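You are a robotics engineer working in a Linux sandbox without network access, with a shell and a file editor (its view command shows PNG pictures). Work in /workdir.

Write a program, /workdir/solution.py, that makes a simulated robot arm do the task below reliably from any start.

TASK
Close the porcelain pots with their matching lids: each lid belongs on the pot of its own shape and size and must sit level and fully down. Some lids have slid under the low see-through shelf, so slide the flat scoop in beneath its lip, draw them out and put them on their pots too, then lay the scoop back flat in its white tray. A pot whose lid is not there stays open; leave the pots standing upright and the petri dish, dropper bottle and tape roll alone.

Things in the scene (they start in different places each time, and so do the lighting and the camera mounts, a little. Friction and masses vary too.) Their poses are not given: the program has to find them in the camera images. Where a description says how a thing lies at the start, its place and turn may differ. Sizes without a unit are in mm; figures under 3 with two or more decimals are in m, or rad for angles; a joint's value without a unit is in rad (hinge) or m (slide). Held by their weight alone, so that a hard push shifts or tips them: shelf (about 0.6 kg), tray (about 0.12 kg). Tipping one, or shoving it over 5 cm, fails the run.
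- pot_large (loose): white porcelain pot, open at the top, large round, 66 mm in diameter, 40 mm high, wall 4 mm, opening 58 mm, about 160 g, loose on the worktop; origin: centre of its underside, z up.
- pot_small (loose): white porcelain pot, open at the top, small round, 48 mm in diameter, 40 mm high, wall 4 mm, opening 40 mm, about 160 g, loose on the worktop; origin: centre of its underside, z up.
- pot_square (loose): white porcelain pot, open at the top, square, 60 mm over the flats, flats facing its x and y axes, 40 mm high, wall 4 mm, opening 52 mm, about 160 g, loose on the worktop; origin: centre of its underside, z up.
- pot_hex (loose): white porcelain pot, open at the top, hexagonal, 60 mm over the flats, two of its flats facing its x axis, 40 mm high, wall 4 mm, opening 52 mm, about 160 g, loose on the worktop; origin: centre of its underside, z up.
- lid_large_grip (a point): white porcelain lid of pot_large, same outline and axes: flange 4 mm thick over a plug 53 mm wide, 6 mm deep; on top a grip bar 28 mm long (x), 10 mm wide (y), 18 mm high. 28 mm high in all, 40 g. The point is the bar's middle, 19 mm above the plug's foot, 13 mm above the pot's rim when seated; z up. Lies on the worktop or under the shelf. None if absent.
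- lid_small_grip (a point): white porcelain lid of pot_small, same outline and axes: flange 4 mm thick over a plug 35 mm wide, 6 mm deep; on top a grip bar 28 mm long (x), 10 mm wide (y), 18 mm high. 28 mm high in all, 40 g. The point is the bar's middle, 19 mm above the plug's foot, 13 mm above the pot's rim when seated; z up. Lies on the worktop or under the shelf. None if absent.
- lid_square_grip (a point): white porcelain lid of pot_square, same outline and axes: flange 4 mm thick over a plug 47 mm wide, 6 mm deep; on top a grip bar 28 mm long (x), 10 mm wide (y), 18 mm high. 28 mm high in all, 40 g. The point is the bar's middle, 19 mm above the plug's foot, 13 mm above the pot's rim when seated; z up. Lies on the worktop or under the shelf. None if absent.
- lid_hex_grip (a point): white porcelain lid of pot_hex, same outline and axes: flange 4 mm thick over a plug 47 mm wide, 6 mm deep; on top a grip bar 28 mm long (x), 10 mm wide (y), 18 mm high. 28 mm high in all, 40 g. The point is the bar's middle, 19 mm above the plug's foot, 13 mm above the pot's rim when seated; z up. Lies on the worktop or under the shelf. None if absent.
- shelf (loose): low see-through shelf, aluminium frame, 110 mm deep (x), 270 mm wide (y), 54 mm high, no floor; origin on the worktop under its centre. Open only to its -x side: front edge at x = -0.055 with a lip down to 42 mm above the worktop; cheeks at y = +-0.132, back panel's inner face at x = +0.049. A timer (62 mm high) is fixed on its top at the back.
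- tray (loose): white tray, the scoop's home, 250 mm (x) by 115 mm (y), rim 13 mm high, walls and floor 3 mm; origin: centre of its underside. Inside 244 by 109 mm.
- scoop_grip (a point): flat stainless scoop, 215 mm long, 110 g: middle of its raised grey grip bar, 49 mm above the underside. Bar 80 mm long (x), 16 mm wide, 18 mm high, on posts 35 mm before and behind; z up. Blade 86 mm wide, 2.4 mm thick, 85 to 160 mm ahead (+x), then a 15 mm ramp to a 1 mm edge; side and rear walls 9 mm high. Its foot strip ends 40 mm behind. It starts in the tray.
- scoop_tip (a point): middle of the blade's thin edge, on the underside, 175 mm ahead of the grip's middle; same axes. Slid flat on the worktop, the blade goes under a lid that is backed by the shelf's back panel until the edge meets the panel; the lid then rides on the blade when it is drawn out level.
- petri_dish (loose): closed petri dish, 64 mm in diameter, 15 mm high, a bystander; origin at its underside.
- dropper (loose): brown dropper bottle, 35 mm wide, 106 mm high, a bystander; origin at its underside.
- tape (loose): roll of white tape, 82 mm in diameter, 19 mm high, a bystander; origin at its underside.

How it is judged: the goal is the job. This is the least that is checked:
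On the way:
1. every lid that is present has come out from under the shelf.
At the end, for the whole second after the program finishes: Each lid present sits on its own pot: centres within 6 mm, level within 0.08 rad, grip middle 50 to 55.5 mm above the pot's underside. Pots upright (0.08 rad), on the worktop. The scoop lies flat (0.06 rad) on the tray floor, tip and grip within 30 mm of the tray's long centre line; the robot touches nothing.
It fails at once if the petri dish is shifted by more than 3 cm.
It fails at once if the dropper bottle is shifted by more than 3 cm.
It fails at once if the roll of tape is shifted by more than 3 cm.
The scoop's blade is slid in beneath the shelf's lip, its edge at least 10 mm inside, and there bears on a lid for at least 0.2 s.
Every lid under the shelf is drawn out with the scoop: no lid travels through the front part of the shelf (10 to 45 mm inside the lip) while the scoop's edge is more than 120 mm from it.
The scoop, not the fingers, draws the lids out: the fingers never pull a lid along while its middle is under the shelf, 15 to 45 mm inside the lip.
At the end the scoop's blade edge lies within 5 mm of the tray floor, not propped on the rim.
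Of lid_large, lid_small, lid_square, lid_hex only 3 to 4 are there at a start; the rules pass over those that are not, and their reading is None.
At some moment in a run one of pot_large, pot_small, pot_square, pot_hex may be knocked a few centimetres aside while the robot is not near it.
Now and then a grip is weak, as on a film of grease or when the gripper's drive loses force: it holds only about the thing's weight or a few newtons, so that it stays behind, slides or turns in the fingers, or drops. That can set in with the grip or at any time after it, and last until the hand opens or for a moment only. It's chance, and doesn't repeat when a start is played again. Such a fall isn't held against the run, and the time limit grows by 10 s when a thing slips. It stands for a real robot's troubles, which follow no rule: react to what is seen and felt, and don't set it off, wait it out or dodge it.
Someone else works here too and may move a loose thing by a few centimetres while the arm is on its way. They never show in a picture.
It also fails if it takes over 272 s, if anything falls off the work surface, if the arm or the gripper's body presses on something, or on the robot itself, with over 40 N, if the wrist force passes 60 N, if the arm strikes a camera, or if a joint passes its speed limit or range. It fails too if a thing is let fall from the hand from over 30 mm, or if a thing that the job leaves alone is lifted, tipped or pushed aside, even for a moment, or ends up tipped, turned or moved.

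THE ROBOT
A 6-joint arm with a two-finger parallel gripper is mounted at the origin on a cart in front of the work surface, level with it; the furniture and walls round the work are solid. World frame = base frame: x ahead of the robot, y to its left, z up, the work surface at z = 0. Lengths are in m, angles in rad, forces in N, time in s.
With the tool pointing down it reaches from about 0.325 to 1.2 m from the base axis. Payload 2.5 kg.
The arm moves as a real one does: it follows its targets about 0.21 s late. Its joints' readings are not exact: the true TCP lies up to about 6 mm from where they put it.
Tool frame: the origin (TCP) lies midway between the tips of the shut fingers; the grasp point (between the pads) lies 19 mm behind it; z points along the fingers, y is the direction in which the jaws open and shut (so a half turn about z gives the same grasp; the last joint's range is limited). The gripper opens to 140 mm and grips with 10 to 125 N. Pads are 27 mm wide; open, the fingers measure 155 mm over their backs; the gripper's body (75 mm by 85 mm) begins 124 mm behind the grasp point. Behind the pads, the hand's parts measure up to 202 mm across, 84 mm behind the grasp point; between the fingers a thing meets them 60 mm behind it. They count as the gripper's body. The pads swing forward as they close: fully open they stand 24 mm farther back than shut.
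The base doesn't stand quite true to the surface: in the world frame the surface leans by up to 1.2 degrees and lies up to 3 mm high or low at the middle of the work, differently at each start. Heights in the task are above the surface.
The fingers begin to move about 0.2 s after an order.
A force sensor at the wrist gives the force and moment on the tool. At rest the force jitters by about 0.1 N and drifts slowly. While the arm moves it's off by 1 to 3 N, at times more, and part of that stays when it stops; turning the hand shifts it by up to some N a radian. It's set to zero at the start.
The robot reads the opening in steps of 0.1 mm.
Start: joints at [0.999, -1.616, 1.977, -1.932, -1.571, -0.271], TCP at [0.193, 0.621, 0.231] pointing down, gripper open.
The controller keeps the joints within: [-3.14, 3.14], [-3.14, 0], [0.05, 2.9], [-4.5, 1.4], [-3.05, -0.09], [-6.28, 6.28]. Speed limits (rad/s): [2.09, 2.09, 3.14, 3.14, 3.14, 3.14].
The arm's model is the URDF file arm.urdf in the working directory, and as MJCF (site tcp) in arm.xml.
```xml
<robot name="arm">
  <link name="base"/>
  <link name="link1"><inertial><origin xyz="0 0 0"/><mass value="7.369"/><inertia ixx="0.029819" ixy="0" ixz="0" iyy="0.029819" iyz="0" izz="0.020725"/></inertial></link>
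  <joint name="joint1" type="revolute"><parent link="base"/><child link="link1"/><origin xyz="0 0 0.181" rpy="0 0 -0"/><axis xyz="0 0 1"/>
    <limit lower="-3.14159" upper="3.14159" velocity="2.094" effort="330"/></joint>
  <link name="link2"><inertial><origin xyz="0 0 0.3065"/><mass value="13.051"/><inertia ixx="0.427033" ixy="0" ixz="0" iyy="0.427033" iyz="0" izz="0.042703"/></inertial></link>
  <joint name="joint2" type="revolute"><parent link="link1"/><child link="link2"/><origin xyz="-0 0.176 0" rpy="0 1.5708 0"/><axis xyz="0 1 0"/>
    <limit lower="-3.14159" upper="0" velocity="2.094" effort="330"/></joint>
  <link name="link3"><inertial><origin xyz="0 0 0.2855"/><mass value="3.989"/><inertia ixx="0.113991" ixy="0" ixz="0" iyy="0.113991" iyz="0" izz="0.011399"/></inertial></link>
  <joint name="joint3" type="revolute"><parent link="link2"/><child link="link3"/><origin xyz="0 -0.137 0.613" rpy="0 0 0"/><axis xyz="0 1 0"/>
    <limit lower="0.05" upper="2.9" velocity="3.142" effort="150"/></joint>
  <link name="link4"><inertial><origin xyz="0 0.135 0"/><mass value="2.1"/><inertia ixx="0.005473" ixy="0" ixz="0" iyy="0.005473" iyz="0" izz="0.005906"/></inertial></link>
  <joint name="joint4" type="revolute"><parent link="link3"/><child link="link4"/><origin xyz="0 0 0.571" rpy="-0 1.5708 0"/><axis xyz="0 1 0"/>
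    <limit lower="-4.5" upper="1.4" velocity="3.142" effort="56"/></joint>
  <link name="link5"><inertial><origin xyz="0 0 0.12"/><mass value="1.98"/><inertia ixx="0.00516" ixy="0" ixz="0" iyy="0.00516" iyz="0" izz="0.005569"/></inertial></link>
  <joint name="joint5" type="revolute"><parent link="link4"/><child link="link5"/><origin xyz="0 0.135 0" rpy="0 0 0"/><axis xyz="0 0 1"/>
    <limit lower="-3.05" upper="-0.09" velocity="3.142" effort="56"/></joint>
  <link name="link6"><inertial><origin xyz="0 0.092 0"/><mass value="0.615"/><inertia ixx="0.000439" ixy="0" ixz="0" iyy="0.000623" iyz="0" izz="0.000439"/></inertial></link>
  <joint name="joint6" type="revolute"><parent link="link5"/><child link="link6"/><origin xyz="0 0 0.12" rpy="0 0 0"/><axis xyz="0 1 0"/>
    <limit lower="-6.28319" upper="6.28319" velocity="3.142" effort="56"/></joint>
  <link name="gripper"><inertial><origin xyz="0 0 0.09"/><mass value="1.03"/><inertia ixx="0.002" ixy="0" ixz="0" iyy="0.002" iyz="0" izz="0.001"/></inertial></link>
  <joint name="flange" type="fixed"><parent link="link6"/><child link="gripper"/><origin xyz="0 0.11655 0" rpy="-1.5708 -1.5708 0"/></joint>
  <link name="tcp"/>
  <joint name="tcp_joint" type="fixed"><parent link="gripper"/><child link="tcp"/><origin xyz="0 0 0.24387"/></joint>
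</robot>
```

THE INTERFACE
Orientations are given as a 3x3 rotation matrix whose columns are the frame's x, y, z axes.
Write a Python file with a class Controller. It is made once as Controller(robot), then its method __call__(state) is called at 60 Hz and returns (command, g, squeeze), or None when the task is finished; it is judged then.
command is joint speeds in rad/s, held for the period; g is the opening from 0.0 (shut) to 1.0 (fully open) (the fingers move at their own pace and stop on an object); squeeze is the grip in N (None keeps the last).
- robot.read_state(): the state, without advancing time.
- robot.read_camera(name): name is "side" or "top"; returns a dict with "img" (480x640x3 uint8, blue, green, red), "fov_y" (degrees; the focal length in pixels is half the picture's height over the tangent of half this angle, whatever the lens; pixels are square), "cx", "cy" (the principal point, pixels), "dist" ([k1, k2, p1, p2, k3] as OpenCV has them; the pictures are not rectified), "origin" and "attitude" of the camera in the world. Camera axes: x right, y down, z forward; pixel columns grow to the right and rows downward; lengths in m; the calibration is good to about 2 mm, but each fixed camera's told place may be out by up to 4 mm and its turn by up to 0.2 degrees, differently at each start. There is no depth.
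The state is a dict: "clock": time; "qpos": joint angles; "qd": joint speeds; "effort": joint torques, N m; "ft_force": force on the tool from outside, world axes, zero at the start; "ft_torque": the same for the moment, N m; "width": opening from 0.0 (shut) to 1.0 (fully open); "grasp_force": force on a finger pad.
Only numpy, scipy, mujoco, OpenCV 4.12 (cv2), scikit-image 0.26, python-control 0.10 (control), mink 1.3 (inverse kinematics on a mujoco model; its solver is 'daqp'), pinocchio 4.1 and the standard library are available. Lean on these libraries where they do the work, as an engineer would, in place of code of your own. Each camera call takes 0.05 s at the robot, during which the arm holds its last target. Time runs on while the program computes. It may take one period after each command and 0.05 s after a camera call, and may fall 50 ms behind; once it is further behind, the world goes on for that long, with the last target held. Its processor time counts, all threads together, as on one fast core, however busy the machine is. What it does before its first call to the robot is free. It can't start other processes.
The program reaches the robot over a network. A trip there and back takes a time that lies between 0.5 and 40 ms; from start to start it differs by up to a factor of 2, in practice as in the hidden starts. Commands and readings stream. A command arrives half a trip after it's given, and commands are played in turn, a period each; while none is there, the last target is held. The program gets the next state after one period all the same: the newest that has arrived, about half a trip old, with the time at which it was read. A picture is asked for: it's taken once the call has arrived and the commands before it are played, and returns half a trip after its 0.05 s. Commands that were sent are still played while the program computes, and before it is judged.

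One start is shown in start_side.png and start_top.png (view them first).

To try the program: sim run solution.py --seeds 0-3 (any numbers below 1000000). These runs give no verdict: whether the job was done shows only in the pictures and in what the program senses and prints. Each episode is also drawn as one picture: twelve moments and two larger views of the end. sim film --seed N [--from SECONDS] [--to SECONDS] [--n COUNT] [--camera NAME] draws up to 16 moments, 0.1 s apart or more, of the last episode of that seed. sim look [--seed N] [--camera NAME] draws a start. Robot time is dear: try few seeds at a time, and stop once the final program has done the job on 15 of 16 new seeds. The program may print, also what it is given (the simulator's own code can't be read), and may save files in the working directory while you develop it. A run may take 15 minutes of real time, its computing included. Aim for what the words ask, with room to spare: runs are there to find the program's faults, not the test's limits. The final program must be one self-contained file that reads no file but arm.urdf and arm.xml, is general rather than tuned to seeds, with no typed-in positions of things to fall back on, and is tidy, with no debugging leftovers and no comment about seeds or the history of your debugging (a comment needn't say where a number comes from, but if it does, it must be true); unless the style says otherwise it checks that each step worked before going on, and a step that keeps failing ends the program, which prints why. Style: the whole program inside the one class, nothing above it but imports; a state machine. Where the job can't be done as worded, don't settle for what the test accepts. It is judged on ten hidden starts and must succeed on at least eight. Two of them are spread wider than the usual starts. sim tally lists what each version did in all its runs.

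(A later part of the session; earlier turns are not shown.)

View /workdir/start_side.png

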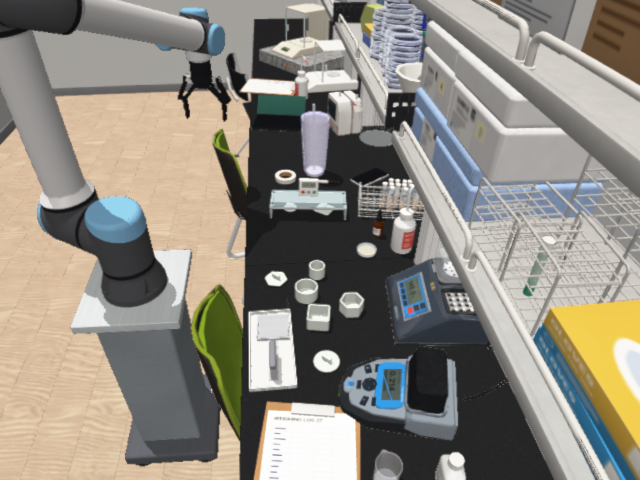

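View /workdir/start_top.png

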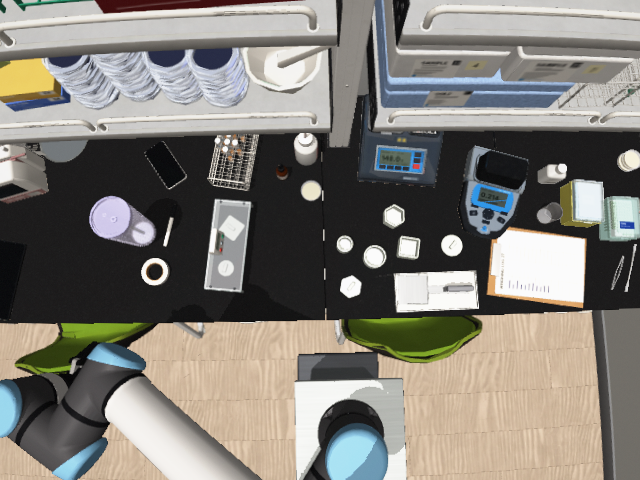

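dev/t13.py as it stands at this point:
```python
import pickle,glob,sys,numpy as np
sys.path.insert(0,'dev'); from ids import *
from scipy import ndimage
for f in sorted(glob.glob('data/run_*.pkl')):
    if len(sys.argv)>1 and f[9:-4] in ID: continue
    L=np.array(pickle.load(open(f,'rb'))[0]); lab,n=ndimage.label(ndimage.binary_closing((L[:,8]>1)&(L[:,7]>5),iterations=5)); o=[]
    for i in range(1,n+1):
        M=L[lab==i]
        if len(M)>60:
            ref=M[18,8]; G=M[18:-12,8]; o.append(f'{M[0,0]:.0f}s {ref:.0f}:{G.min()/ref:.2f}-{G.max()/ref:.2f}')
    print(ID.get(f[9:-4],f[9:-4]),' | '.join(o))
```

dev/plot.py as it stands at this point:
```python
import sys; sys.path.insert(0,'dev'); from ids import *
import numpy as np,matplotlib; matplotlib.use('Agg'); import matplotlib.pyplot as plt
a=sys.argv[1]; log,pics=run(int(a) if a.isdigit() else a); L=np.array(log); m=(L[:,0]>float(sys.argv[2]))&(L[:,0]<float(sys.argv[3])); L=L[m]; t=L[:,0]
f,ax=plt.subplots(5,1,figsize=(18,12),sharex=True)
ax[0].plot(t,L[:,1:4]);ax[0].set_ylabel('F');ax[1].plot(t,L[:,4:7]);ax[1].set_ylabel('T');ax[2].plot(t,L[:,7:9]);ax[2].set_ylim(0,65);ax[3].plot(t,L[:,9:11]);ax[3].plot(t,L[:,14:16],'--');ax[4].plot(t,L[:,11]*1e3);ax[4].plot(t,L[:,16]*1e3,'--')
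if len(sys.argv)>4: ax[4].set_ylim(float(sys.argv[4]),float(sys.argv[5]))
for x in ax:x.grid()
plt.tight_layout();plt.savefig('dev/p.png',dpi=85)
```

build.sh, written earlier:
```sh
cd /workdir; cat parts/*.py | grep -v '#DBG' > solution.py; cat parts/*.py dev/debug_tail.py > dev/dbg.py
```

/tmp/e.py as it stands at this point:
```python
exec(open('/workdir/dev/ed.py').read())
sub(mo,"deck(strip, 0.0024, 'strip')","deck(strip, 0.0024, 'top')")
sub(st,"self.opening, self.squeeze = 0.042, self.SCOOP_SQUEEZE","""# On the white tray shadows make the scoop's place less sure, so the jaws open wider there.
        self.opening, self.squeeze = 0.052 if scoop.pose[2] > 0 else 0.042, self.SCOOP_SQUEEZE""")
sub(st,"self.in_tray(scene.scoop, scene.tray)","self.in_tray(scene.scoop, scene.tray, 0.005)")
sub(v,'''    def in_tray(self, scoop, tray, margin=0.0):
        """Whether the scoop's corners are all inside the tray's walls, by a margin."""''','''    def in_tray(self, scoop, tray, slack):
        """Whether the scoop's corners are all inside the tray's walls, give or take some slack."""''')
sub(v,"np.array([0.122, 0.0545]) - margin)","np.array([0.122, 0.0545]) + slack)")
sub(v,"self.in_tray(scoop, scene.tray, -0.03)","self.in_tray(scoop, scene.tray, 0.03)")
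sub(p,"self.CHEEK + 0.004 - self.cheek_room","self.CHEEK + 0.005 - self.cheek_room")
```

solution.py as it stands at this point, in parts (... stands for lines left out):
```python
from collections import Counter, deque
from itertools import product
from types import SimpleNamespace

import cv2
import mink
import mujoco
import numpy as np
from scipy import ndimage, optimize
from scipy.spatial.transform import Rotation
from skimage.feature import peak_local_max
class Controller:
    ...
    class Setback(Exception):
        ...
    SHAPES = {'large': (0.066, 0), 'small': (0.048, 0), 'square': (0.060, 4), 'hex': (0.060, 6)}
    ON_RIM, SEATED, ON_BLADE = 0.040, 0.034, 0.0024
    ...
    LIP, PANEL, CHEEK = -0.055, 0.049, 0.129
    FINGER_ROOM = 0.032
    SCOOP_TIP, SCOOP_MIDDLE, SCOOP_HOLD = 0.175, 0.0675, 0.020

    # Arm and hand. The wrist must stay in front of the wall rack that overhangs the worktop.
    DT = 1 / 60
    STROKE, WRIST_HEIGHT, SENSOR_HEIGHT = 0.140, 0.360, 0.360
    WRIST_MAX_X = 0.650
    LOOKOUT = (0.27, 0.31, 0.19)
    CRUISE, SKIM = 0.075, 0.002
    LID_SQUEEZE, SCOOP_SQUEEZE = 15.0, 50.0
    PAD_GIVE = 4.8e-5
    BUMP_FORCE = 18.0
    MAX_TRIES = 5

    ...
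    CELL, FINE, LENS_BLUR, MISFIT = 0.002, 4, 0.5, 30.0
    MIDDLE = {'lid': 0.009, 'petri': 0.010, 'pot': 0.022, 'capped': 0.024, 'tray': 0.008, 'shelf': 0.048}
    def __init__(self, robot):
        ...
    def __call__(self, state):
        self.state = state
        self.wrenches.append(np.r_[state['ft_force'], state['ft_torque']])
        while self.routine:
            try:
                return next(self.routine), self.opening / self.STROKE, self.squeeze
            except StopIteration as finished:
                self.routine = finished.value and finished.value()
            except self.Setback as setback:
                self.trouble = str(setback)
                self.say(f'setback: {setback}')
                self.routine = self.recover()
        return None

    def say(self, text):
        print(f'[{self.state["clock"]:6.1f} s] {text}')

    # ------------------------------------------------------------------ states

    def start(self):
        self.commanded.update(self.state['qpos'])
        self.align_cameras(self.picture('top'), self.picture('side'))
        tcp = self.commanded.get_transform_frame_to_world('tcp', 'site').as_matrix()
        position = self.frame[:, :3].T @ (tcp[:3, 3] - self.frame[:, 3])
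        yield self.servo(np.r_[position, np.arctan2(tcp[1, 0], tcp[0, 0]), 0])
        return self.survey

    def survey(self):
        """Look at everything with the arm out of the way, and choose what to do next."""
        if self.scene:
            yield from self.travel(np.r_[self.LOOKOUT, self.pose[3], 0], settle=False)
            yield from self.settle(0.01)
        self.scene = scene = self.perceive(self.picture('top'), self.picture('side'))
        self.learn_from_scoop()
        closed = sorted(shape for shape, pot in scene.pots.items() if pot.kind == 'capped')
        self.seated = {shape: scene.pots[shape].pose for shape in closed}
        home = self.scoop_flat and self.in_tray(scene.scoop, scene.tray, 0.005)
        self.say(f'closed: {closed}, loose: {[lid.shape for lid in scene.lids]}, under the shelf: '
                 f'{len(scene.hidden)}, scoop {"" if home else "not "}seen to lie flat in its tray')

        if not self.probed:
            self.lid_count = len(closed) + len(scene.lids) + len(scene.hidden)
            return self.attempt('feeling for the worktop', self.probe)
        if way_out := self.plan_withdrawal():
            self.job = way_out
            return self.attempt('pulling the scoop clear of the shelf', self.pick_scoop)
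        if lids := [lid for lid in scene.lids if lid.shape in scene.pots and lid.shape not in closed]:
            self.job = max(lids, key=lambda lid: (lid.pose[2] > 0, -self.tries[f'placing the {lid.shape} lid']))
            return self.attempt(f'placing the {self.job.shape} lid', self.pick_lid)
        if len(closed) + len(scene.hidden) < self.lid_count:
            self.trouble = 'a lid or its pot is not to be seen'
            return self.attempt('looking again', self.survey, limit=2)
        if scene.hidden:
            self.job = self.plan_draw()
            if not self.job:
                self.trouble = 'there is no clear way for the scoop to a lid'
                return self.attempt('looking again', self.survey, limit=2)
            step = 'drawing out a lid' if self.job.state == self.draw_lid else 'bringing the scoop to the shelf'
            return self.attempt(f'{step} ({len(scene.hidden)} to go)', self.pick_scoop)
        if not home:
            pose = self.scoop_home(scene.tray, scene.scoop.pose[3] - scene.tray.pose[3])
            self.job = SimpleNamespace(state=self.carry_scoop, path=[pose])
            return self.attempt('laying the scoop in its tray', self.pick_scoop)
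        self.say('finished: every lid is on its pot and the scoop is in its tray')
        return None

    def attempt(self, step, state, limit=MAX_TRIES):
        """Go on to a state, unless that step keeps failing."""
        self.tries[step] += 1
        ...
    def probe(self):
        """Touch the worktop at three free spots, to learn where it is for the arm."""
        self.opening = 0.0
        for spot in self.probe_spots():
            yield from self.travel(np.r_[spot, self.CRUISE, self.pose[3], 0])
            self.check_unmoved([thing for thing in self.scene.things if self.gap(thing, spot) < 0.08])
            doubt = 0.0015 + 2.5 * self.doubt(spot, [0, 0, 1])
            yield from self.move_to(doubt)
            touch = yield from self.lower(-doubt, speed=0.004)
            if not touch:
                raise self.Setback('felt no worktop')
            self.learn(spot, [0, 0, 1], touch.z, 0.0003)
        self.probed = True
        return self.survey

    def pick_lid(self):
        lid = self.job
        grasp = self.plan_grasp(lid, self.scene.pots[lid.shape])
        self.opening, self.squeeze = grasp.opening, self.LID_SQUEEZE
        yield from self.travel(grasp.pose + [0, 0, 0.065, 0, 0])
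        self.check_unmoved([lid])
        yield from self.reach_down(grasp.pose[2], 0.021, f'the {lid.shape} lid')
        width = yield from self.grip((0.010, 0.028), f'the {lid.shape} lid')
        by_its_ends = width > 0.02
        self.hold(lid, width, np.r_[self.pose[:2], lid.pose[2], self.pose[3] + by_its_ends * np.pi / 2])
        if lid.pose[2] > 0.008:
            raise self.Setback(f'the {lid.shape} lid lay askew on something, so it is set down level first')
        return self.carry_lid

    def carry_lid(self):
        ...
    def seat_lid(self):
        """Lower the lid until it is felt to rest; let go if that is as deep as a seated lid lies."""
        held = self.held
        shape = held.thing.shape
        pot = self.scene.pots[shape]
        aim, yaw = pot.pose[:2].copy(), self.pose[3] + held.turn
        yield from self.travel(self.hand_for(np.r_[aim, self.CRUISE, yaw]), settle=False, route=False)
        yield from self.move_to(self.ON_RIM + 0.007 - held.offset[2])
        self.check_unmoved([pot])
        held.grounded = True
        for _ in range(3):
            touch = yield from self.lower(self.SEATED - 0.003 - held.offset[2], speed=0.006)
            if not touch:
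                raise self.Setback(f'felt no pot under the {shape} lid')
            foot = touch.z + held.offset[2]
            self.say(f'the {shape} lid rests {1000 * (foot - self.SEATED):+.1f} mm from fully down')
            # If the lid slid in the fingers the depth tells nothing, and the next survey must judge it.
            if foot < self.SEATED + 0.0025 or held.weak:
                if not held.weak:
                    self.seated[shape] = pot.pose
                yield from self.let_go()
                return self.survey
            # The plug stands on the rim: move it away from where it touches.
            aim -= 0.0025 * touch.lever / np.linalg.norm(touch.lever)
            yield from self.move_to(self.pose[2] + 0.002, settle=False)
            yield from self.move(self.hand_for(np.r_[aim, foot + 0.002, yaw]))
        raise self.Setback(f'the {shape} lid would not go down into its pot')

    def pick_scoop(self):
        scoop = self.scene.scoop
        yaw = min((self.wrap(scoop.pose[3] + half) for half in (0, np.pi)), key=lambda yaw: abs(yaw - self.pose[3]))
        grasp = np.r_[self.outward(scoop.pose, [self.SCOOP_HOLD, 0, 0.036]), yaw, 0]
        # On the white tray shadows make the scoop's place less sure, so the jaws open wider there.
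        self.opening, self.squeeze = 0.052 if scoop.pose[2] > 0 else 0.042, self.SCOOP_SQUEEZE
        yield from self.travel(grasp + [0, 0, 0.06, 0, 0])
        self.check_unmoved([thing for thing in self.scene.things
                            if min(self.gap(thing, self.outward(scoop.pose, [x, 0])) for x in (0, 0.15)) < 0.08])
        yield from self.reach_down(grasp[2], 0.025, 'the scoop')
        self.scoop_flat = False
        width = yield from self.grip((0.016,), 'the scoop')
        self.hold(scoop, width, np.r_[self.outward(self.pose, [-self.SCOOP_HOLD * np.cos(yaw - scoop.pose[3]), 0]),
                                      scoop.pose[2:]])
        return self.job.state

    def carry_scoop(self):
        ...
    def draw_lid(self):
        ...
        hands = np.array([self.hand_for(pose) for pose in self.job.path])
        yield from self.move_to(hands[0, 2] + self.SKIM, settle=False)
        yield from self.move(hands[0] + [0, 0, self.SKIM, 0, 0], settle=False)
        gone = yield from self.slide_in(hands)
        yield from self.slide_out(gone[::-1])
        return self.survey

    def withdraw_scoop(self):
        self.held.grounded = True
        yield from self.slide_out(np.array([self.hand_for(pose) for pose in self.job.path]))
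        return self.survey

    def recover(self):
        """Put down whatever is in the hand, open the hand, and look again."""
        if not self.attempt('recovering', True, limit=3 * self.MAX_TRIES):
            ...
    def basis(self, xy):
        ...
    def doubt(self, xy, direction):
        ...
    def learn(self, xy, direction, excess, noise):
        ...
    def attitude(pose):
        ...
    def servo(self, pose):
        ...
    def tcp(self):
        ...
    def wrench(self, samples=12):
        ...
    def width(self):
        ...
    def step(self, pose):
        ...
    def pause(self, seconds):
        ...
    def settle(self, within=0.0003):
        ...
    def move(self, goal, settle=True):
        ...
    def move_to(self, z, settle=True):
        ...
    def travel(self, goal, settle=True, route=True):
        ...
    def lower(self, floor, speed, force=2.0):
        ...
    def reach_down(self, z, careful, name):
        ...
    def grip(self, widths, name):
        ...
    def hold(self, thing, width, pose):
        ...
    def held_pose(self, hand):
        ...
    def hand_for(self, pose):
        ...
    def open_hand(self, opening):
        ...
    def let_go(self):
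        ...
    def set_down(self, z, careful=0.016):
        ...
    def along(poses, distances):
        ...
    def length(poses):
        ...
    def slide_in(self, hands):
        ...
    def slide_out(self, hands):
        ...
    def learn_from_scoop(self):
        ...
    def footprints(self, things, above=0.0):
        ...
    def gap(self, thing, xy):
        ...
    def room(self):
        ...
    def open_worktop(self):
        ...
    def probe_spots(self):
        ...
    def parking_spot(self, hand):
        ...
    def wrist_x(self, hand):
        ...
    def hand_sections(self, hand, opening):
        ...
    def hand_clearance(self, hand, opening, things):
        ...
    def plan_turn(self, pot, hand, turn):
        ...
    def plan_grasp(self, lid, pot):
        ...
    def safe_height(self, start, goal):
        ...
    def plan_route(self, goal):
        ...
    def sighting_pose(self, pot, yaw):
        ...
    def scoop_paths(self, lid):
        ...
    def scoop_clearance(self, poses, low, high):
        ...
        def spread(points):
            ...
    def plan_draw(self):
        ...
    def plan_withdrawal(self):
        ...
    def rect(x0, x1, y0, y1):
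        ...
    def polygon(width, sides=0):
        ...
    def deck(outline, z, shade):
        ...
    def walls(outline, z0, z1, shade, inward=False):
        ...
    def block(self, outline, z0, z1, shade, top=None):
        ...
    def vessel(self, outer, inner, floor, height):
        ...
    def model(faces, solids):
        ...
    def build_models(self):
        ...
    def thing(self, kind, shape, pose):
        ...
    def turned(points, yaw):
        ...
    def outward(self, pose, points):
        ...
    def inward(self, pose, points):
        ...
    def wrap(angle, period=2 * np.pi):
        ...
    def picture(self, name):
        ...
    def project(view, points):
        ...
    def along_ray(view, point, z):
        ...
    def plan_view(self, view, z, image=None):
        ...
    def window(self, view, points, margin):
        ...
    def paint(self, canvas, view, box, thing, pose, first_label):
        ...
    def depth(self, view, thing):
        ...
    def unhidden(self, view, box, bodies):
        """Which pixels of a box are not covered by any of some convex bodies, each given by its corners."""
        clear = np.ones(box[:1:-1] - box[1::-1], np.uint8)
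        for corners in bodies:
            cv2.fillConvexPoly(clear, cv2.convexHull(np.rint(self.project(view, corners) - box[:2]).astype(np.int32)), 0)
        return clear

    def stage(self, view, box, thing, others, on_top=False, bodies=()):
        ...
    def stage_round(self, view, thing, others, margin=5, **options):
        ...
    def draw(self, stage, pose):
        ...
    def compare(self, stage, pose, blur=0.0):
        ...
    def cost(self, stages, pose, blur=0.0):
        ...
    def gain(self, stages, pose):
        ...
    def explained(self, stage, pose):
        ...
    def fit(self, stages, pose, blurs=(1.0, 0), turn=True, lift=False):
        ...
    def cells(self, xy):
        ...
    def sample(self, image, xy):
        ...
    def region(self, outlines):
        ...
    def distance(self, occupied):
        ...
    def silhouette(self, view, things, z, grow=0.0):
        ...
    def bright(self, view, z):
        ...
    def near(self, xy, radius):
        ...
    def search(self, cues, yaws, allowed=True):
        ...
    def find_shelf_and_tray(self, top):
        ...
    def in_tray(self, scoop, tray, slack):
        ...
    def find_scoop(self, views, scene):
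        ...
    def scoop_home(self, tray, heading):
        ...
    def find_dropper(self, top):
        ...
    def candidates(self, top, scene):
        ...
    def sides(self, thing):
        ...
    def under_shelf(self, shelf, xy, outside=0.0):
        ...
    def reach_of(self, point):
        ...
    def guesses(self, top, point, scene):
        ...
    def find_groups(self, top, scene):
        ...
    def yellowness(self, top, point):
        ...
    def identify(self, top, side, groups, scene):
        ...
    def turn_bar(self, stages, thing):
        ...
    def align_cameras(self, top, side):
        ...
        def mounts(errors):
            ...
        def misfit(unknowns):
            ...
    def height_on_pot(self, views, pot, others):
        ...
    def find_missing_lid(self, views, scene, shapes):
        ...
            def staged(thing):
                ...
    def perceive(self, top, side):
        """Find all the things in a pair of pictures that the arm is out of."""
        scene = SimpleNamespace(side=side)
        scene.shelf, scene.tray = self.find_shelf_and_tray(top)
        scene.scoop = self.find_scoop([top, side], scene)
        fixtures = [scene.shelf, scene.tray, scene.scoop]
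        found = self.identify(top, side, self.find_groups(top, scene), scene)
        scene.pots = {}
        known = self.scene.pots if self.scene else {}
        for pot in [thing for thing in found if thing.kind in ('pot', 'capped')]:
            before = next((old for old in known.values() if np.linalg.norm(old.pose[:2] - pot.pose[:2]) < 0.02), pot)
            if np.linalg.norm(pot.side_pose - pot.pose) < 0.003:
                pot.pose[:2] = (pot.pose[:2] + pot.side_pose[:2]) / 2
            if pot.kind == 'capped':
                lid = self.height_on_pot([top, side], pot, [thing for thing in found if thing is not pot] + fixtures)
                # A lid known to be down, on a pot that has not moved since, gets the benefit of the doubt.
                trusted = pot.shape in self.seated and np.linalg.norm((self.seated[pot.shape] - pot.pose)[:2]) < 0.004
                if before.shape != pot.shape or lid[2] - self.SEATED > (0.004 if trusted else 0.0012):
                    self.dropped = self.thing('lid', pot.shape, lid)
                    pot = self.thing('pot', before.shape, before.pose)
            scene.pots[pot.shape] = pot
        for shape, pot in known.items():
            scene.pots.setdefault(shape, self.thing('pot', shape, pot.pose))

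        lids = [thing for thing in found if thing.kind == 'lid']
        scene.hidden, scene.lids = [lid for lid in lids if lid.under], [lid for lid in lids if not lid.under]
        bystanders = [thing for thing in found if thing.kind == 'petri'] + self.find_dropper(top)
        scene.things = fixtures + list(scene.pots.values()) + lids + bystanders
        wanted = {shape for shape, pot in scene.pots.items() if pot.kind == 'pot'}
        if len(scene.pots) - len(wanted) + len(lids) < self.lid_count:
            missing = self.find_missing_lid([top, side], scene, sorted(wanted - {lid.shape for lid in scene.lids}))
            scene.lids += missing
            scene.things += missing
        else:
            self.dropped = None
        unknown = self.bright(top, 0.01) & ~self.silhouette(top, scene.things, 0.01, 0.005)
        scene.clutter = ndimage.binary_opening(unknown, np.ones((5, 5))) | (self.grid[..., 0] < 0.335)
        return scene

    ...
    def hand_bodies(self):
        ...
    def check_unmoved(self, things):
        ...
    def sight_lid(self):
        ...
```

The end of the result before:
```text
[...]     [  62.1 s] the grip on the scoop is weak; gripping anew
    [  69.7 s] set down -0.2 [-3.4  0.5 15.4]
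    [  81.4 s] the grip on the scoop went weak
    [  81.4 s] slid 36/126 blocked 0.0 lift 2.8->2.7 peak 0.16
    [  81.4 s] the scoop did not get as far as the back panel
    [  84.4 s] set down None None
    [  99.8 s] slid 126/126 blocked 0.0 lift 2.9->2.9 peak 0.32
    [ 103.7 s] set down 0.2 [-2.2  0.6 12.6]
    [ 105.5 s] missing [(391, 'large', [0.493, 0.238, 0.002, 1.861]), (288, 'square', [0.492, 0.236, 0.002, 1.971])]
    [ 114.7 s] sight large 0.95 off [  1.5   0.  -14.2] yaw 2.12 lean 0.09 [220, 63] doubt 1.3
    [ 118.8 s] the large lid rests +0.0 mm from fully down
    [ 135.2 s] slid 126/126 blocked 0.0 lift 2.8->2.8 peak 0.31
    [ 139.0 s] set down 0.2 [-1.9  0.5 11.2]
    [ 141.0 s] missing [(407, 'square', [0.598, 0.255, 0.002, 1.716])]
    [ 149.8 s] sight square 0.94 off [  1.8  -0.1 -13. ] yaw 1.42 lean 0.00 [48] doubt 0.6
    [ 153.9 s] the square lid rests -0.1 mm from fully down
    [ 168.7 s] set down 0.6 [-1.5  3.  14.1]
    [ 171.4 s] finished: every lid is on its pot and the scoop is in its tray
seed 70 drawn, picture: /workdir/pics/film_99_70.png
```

```bash
cd /workdir && python dev/t13.py | grep "^51 \|^61 \|^70 \|^30 "; grep -h "on pot" logs/51.txt logs/61.txt logs/70.txt logs/30.txt | awk '{printf "%s:%s ", $6,$8}'; python dev/plot.py 51 30 43 20 70; cat > dev/ends.py <<'E'
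import sys,glob,cv2,numpy as np,os
ims=[]
for s in sys.argv[1:]:
    f=max(glob.glob(f'/workdir/pics/film_*_{s}.png'),key=os.path.getmtime); im=cv2.imread(f)
    t=cv2.resize(im[790:990,170:470],None,fx=2,fy=2,interpolation=cv2.INTER_CUBIC); d=cv2.resize(im[840:1070,810:1000],(330,400),interpolation=cv2.INTER_CUBIC)
    o=np.hstack([t,d]); cv2.putText(o,s,(5,25),0,0.9,(0,255,255),2); ims.append(o)
ims+=[ims[0]*0]*(len(ims)%2)
cv2.imwrite('/workdir/dev/a.png',np.vstack([np.hstack(ims[i:i+2]) for i in range(0,len(ims),2)]))
E
python dev/ends.py 40 47 51 61 30 70
```

View /workdir/dev/p.png

View /workdir/dev/a.png

```text
30 30s 16:0.99-1.04 | 45s 16:0.99-1.05 | 61s 50:0.99-1.02 | 75s 49:0.99-1.02 | 95s 16:0.99-1.04 | 111s 49:0.99-1.02 | 125s 49:0.99-1.02 | 145s 16:0.99-1.04 | 161s 49:0.99-1.02
70 30s 16:0.99-1.05 | 45s 16:0.12-1.00 | 63s 50:0.99-1.02 | 78s 49:0.51-1.00 | 93s 49:0.99-1.02 | 112s 16:0.99-1.03 | 128s 49:0.99-1.02 | 147s 16:0.99-1.04 | 162s 49:0.99-1.02
51 30s 16:0.34-1.00 | 50s 16:0.99-1.04 | 66s 16:0.99-1.05 | 82s 49:0.99-1.02 | 98s 49:0.99-1.02 | 118s 16:0.99-1.04 | 133s 49:0.99-1.02
61 30s 16:0.99-1.06 | 45s 16:0.23-1.34 | 62s 49:0.33-1.00 | 77s 49:0.99-1.03 | 92s 49:0.38-1.00 | 106s 49:0.99-1.03 | 126s 16:0.99-1.05 | 142s 49:0.99-1.03 | 156s 49:0.99-1.02 | 176s 16:0.99-1.05 | 191s 49:0.99-1.02
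large:-0.5 hex:0.2 small:-0.2 hex:0.0 large:-0.5 square:-0.3 small:-0.2 small:-0.7 hex:-1.2 hex:-1.2 hex:-1.3 hex:-1.3 large:-1.0 hex:-1.3 hex:-1.2 square:-1.1 hex:-1.3 hex:-0.1 small:-0.4 large:-0.8 square:-0.6
```

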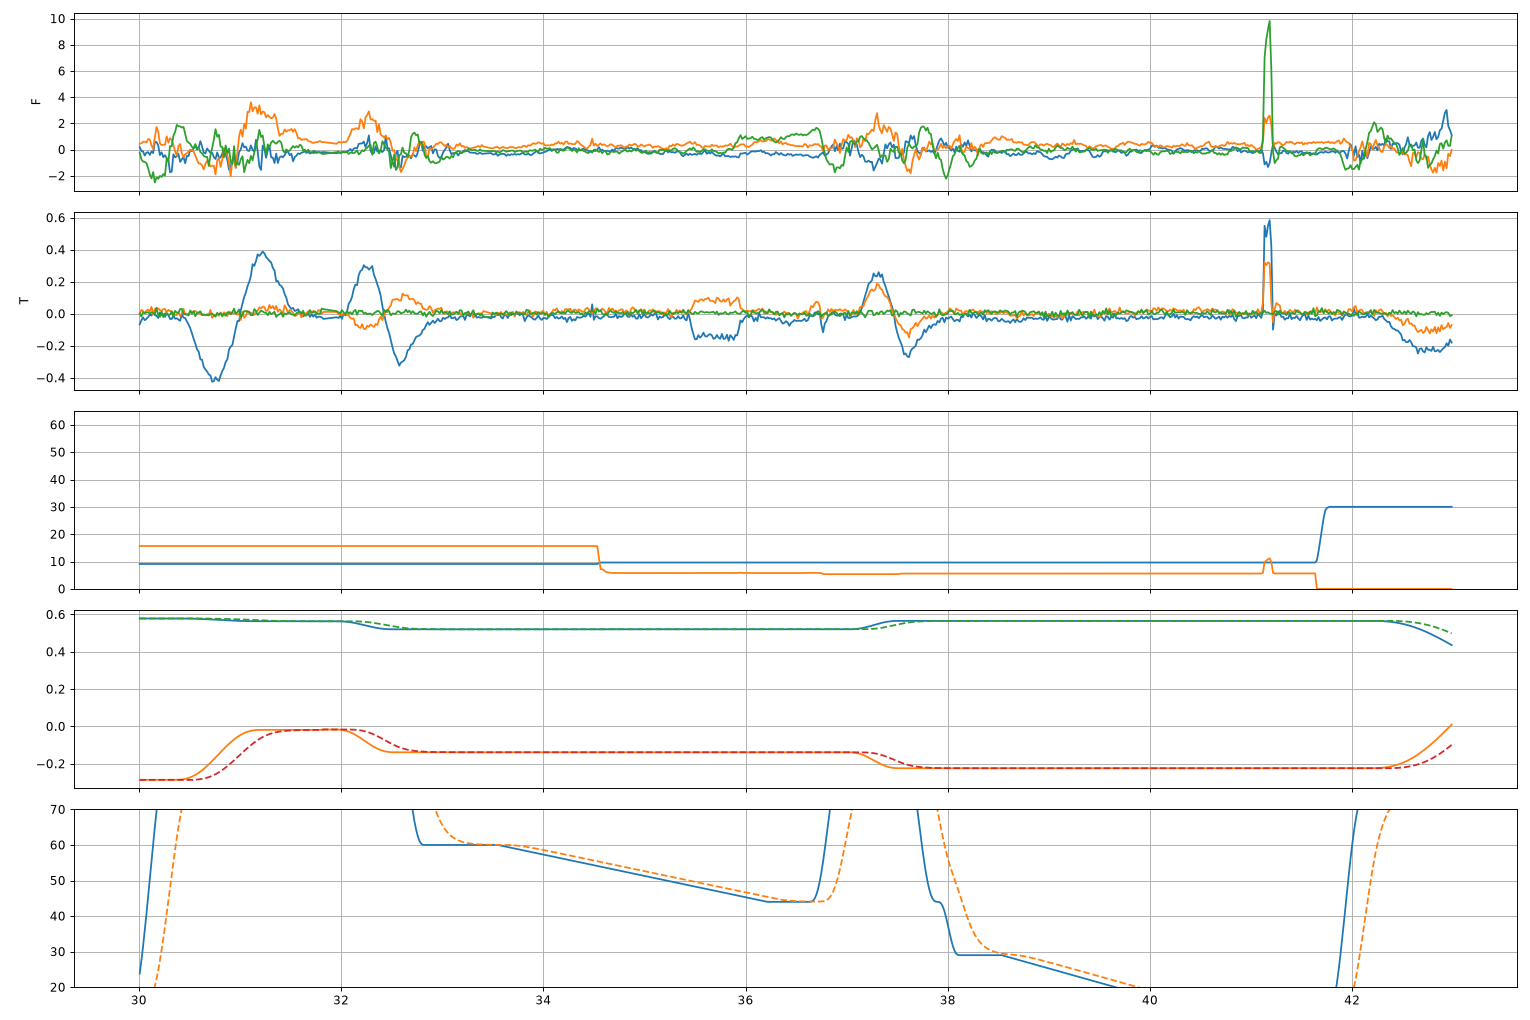

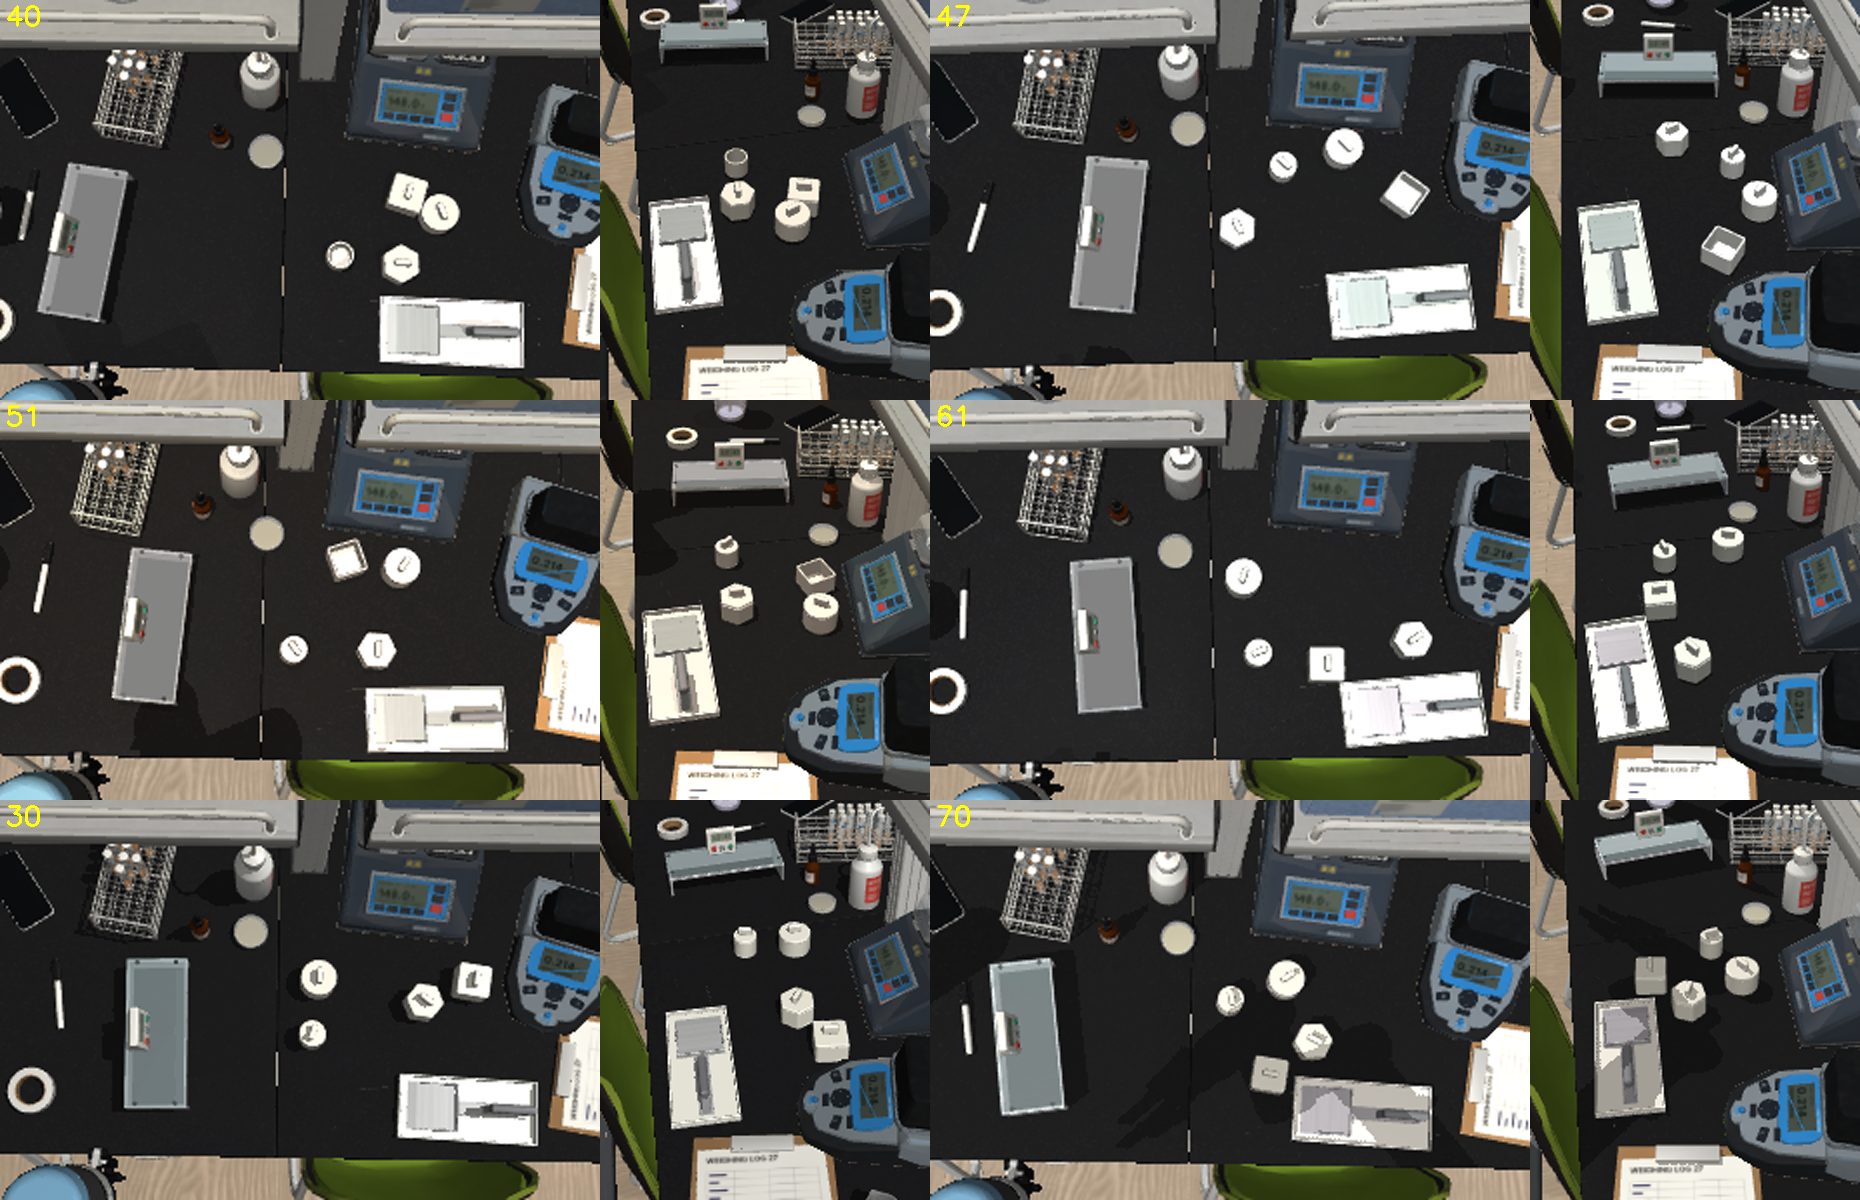

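```bash
cd /workdir && cat > /tmp/e.py <<'E'
exec(open('/workdir/dev/ed.py').read())
sub(st,"""            if not touch:
                raise self.Setback(f'felt no pot under the {shape} lid')
""","""            if held.weak:
                break  # The lid may have slid in the fingers, so the depth tells nothing: the survey must judge it.
            if not touch:
                raise self.Setback(f'felt no pot under the {shape} lid')
""")
cut(st,"            # If the lid slid in the fingers","            # The plug stands","""            if foot < self.SEATED + 0.0025:
                self.seated[shape] = pot.pose
                break
""")
sub(st,"""        raise self.Setback(f'the {shape} lid would not go down into its pot')
""","""        else:
            raise self.Setback(f'the {shape} lid would not go down into its pot')
        yield from self.let_go()
        return self.survey
""")
sub(st,"""            return None
        held = self.held
        if not held:
""","""            return None
        if self.pose is None:
            return self.start
        held = self.held
        if not held:
""")
sub(st,'''    def start(self):
''','''    def start(self):
        """Bring the cameras into agreement, which sets the scene frame, and take up the arm's pose in it."""
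''')
sub(st,'''    def pick_lid(self):
''','''    def pick_lid(self):
        """Take the chosen lid by its bar, from the worktop or from the scoop's blade."""
''')
sub(st,'''    def pick_scoop(self):
''','''    def pick_scoop(self):
        """Take the scoop by its bar, and go on to what it is wanted for."""
''')
sub(st,'''    def withdraw_scoop(self):
''','''    def withdraw_scoop(self):
        """Pull out a scoop that was left with its blade under the shelf."""
''')
sub(h,"    WRIST_MAX_X = 0.650\n","    HAND_MIN_X, WRIST_MAX_X = 0.335, 0.650\n")
sub(v,"(self.grid[..., 0] < 0.335)","(self.grid[..., 0] < self.HAND_MIN_X)")
sub(k,"""            cv2.fillConvexPoly(clear, cv2.convexHull(np.rint(self.project(view, corners) - box[:2]).astype(np.int32)), 0)
""","""            uv = np.rint(self.project(view, corners) - box[:2]).astype(np.int32)
            cv2.fillConvexPoly(clear, cv2.convexHull(uv), 0)
""")
E
python /tmp/e.py && sh dev/build.sh && sed -i 's#> solution.py;#| sed -e :a -e "/^\\n*$/{\\$d;N;ba" -e "}" > solution.py;#' dev/build.sh && sh dev/build.sh; tail -3 solution.py | cat -A | cut -c1-100; awk 'length>120{print FILENAME": "FNR": "length}' solution.py; python -m pyflakes solution.py 2>&1 | head; python - <<'E'
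import ast,re
s=open('/workdir/solution.py').read(); t=ast.parse(s); print([type(n).__name__ for n in t.body], len(s.splitlines()))
cls=t.body[-1]
names=[n.name for n in cls.body if isinstance(n,ast.FunctionDef)]+re.findall(r'\b[A-Z][A-Z_]{2,}\b',''.join(ast.unparse(n.targets[0])+' ' for n in cls.body if isinstance(n,ast.Assign)))
print('unused',[n for n in names if len(re.findall(r'\b'+n+r'\b',s))<2])
for f in cls.body:
    if isinstance(f,ast.FunctionDef):
        st={n.id for n in ast.walk(f) if isinstance(n,ast.Name) and isinstance(n.ctx,ast.Store)}|{a.arg for a in f.args.args}; ld={n.id for n in ast.walk(f) if isinstance(n,ast.Name) and isinstance(n.ctx,ast.Load)}
        if st-ld-{'_'}: print(f.name,st-ld)
at={n.attr for n in ast.walk(t) if isinstance(n,ast.Attribute) and isinstance(n.ctx,ast.Store)}|{k.arg for n in ast.walk(t) if isinstance(n,ast.Call) and getattr(n.func,'id','')=='SimpleNamespace' for k in n.keywords}
print('attrs never read',at-{n.attr for n in ast.walk(t) if isinstance(n,ast.Attribute) and isinstance(n.ctx,ast.Load)})
E
grep -n -i "seed\|dbg\|debug" solution.py; sim tally | tail -5
```

```text
        self.learn(self.pose, self.turned([0, 1, 0], self.pose[3]), -offset[1], 0.001)$
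        self.held.offset = self.inward(self.pose, pose[:3])$
        self.held.thing = self.thing('lid', shape, pose)$
['ImportFrom', 'ImportFrom', 'ImportFrom', 'Import', 'Import', 'Import', 'Import', 'ImportFrom', 'ImportFrom', 'ImportFrom', 'ClassDef'] 1461
unused ['__init__', '__call__']
safe_height {'parts', '_'}
depth {'self'}
attrs never read set()
version 11, dev/dbg.py: 6 runs, on seeds 12,20,25,31,38,56; peak wrist force 16 N, highest fall 2 mm, largest shift of a thing to be left alone 4 mm
version 12, dev/dbg.py: 1 runs, on seeds 20; peak wrist force 14 N, highest fall 0 mm, largest shift of a thing to be left alone 0 mm
version 13, dev/dbg.py: 3 runs, on seeds 20,40,47; peak wrist force 15 N, highest fall 0 mm, largest shift of a thing to be left alone 0 mm
version 14, dev/dbg.py: 4 runs, on seeds 30,51,61,70; peak wrist force 18 N, highest fall 0 mm, largest shift of a thing to be left alone 1 mm
The program as it stands hasn't run.
```

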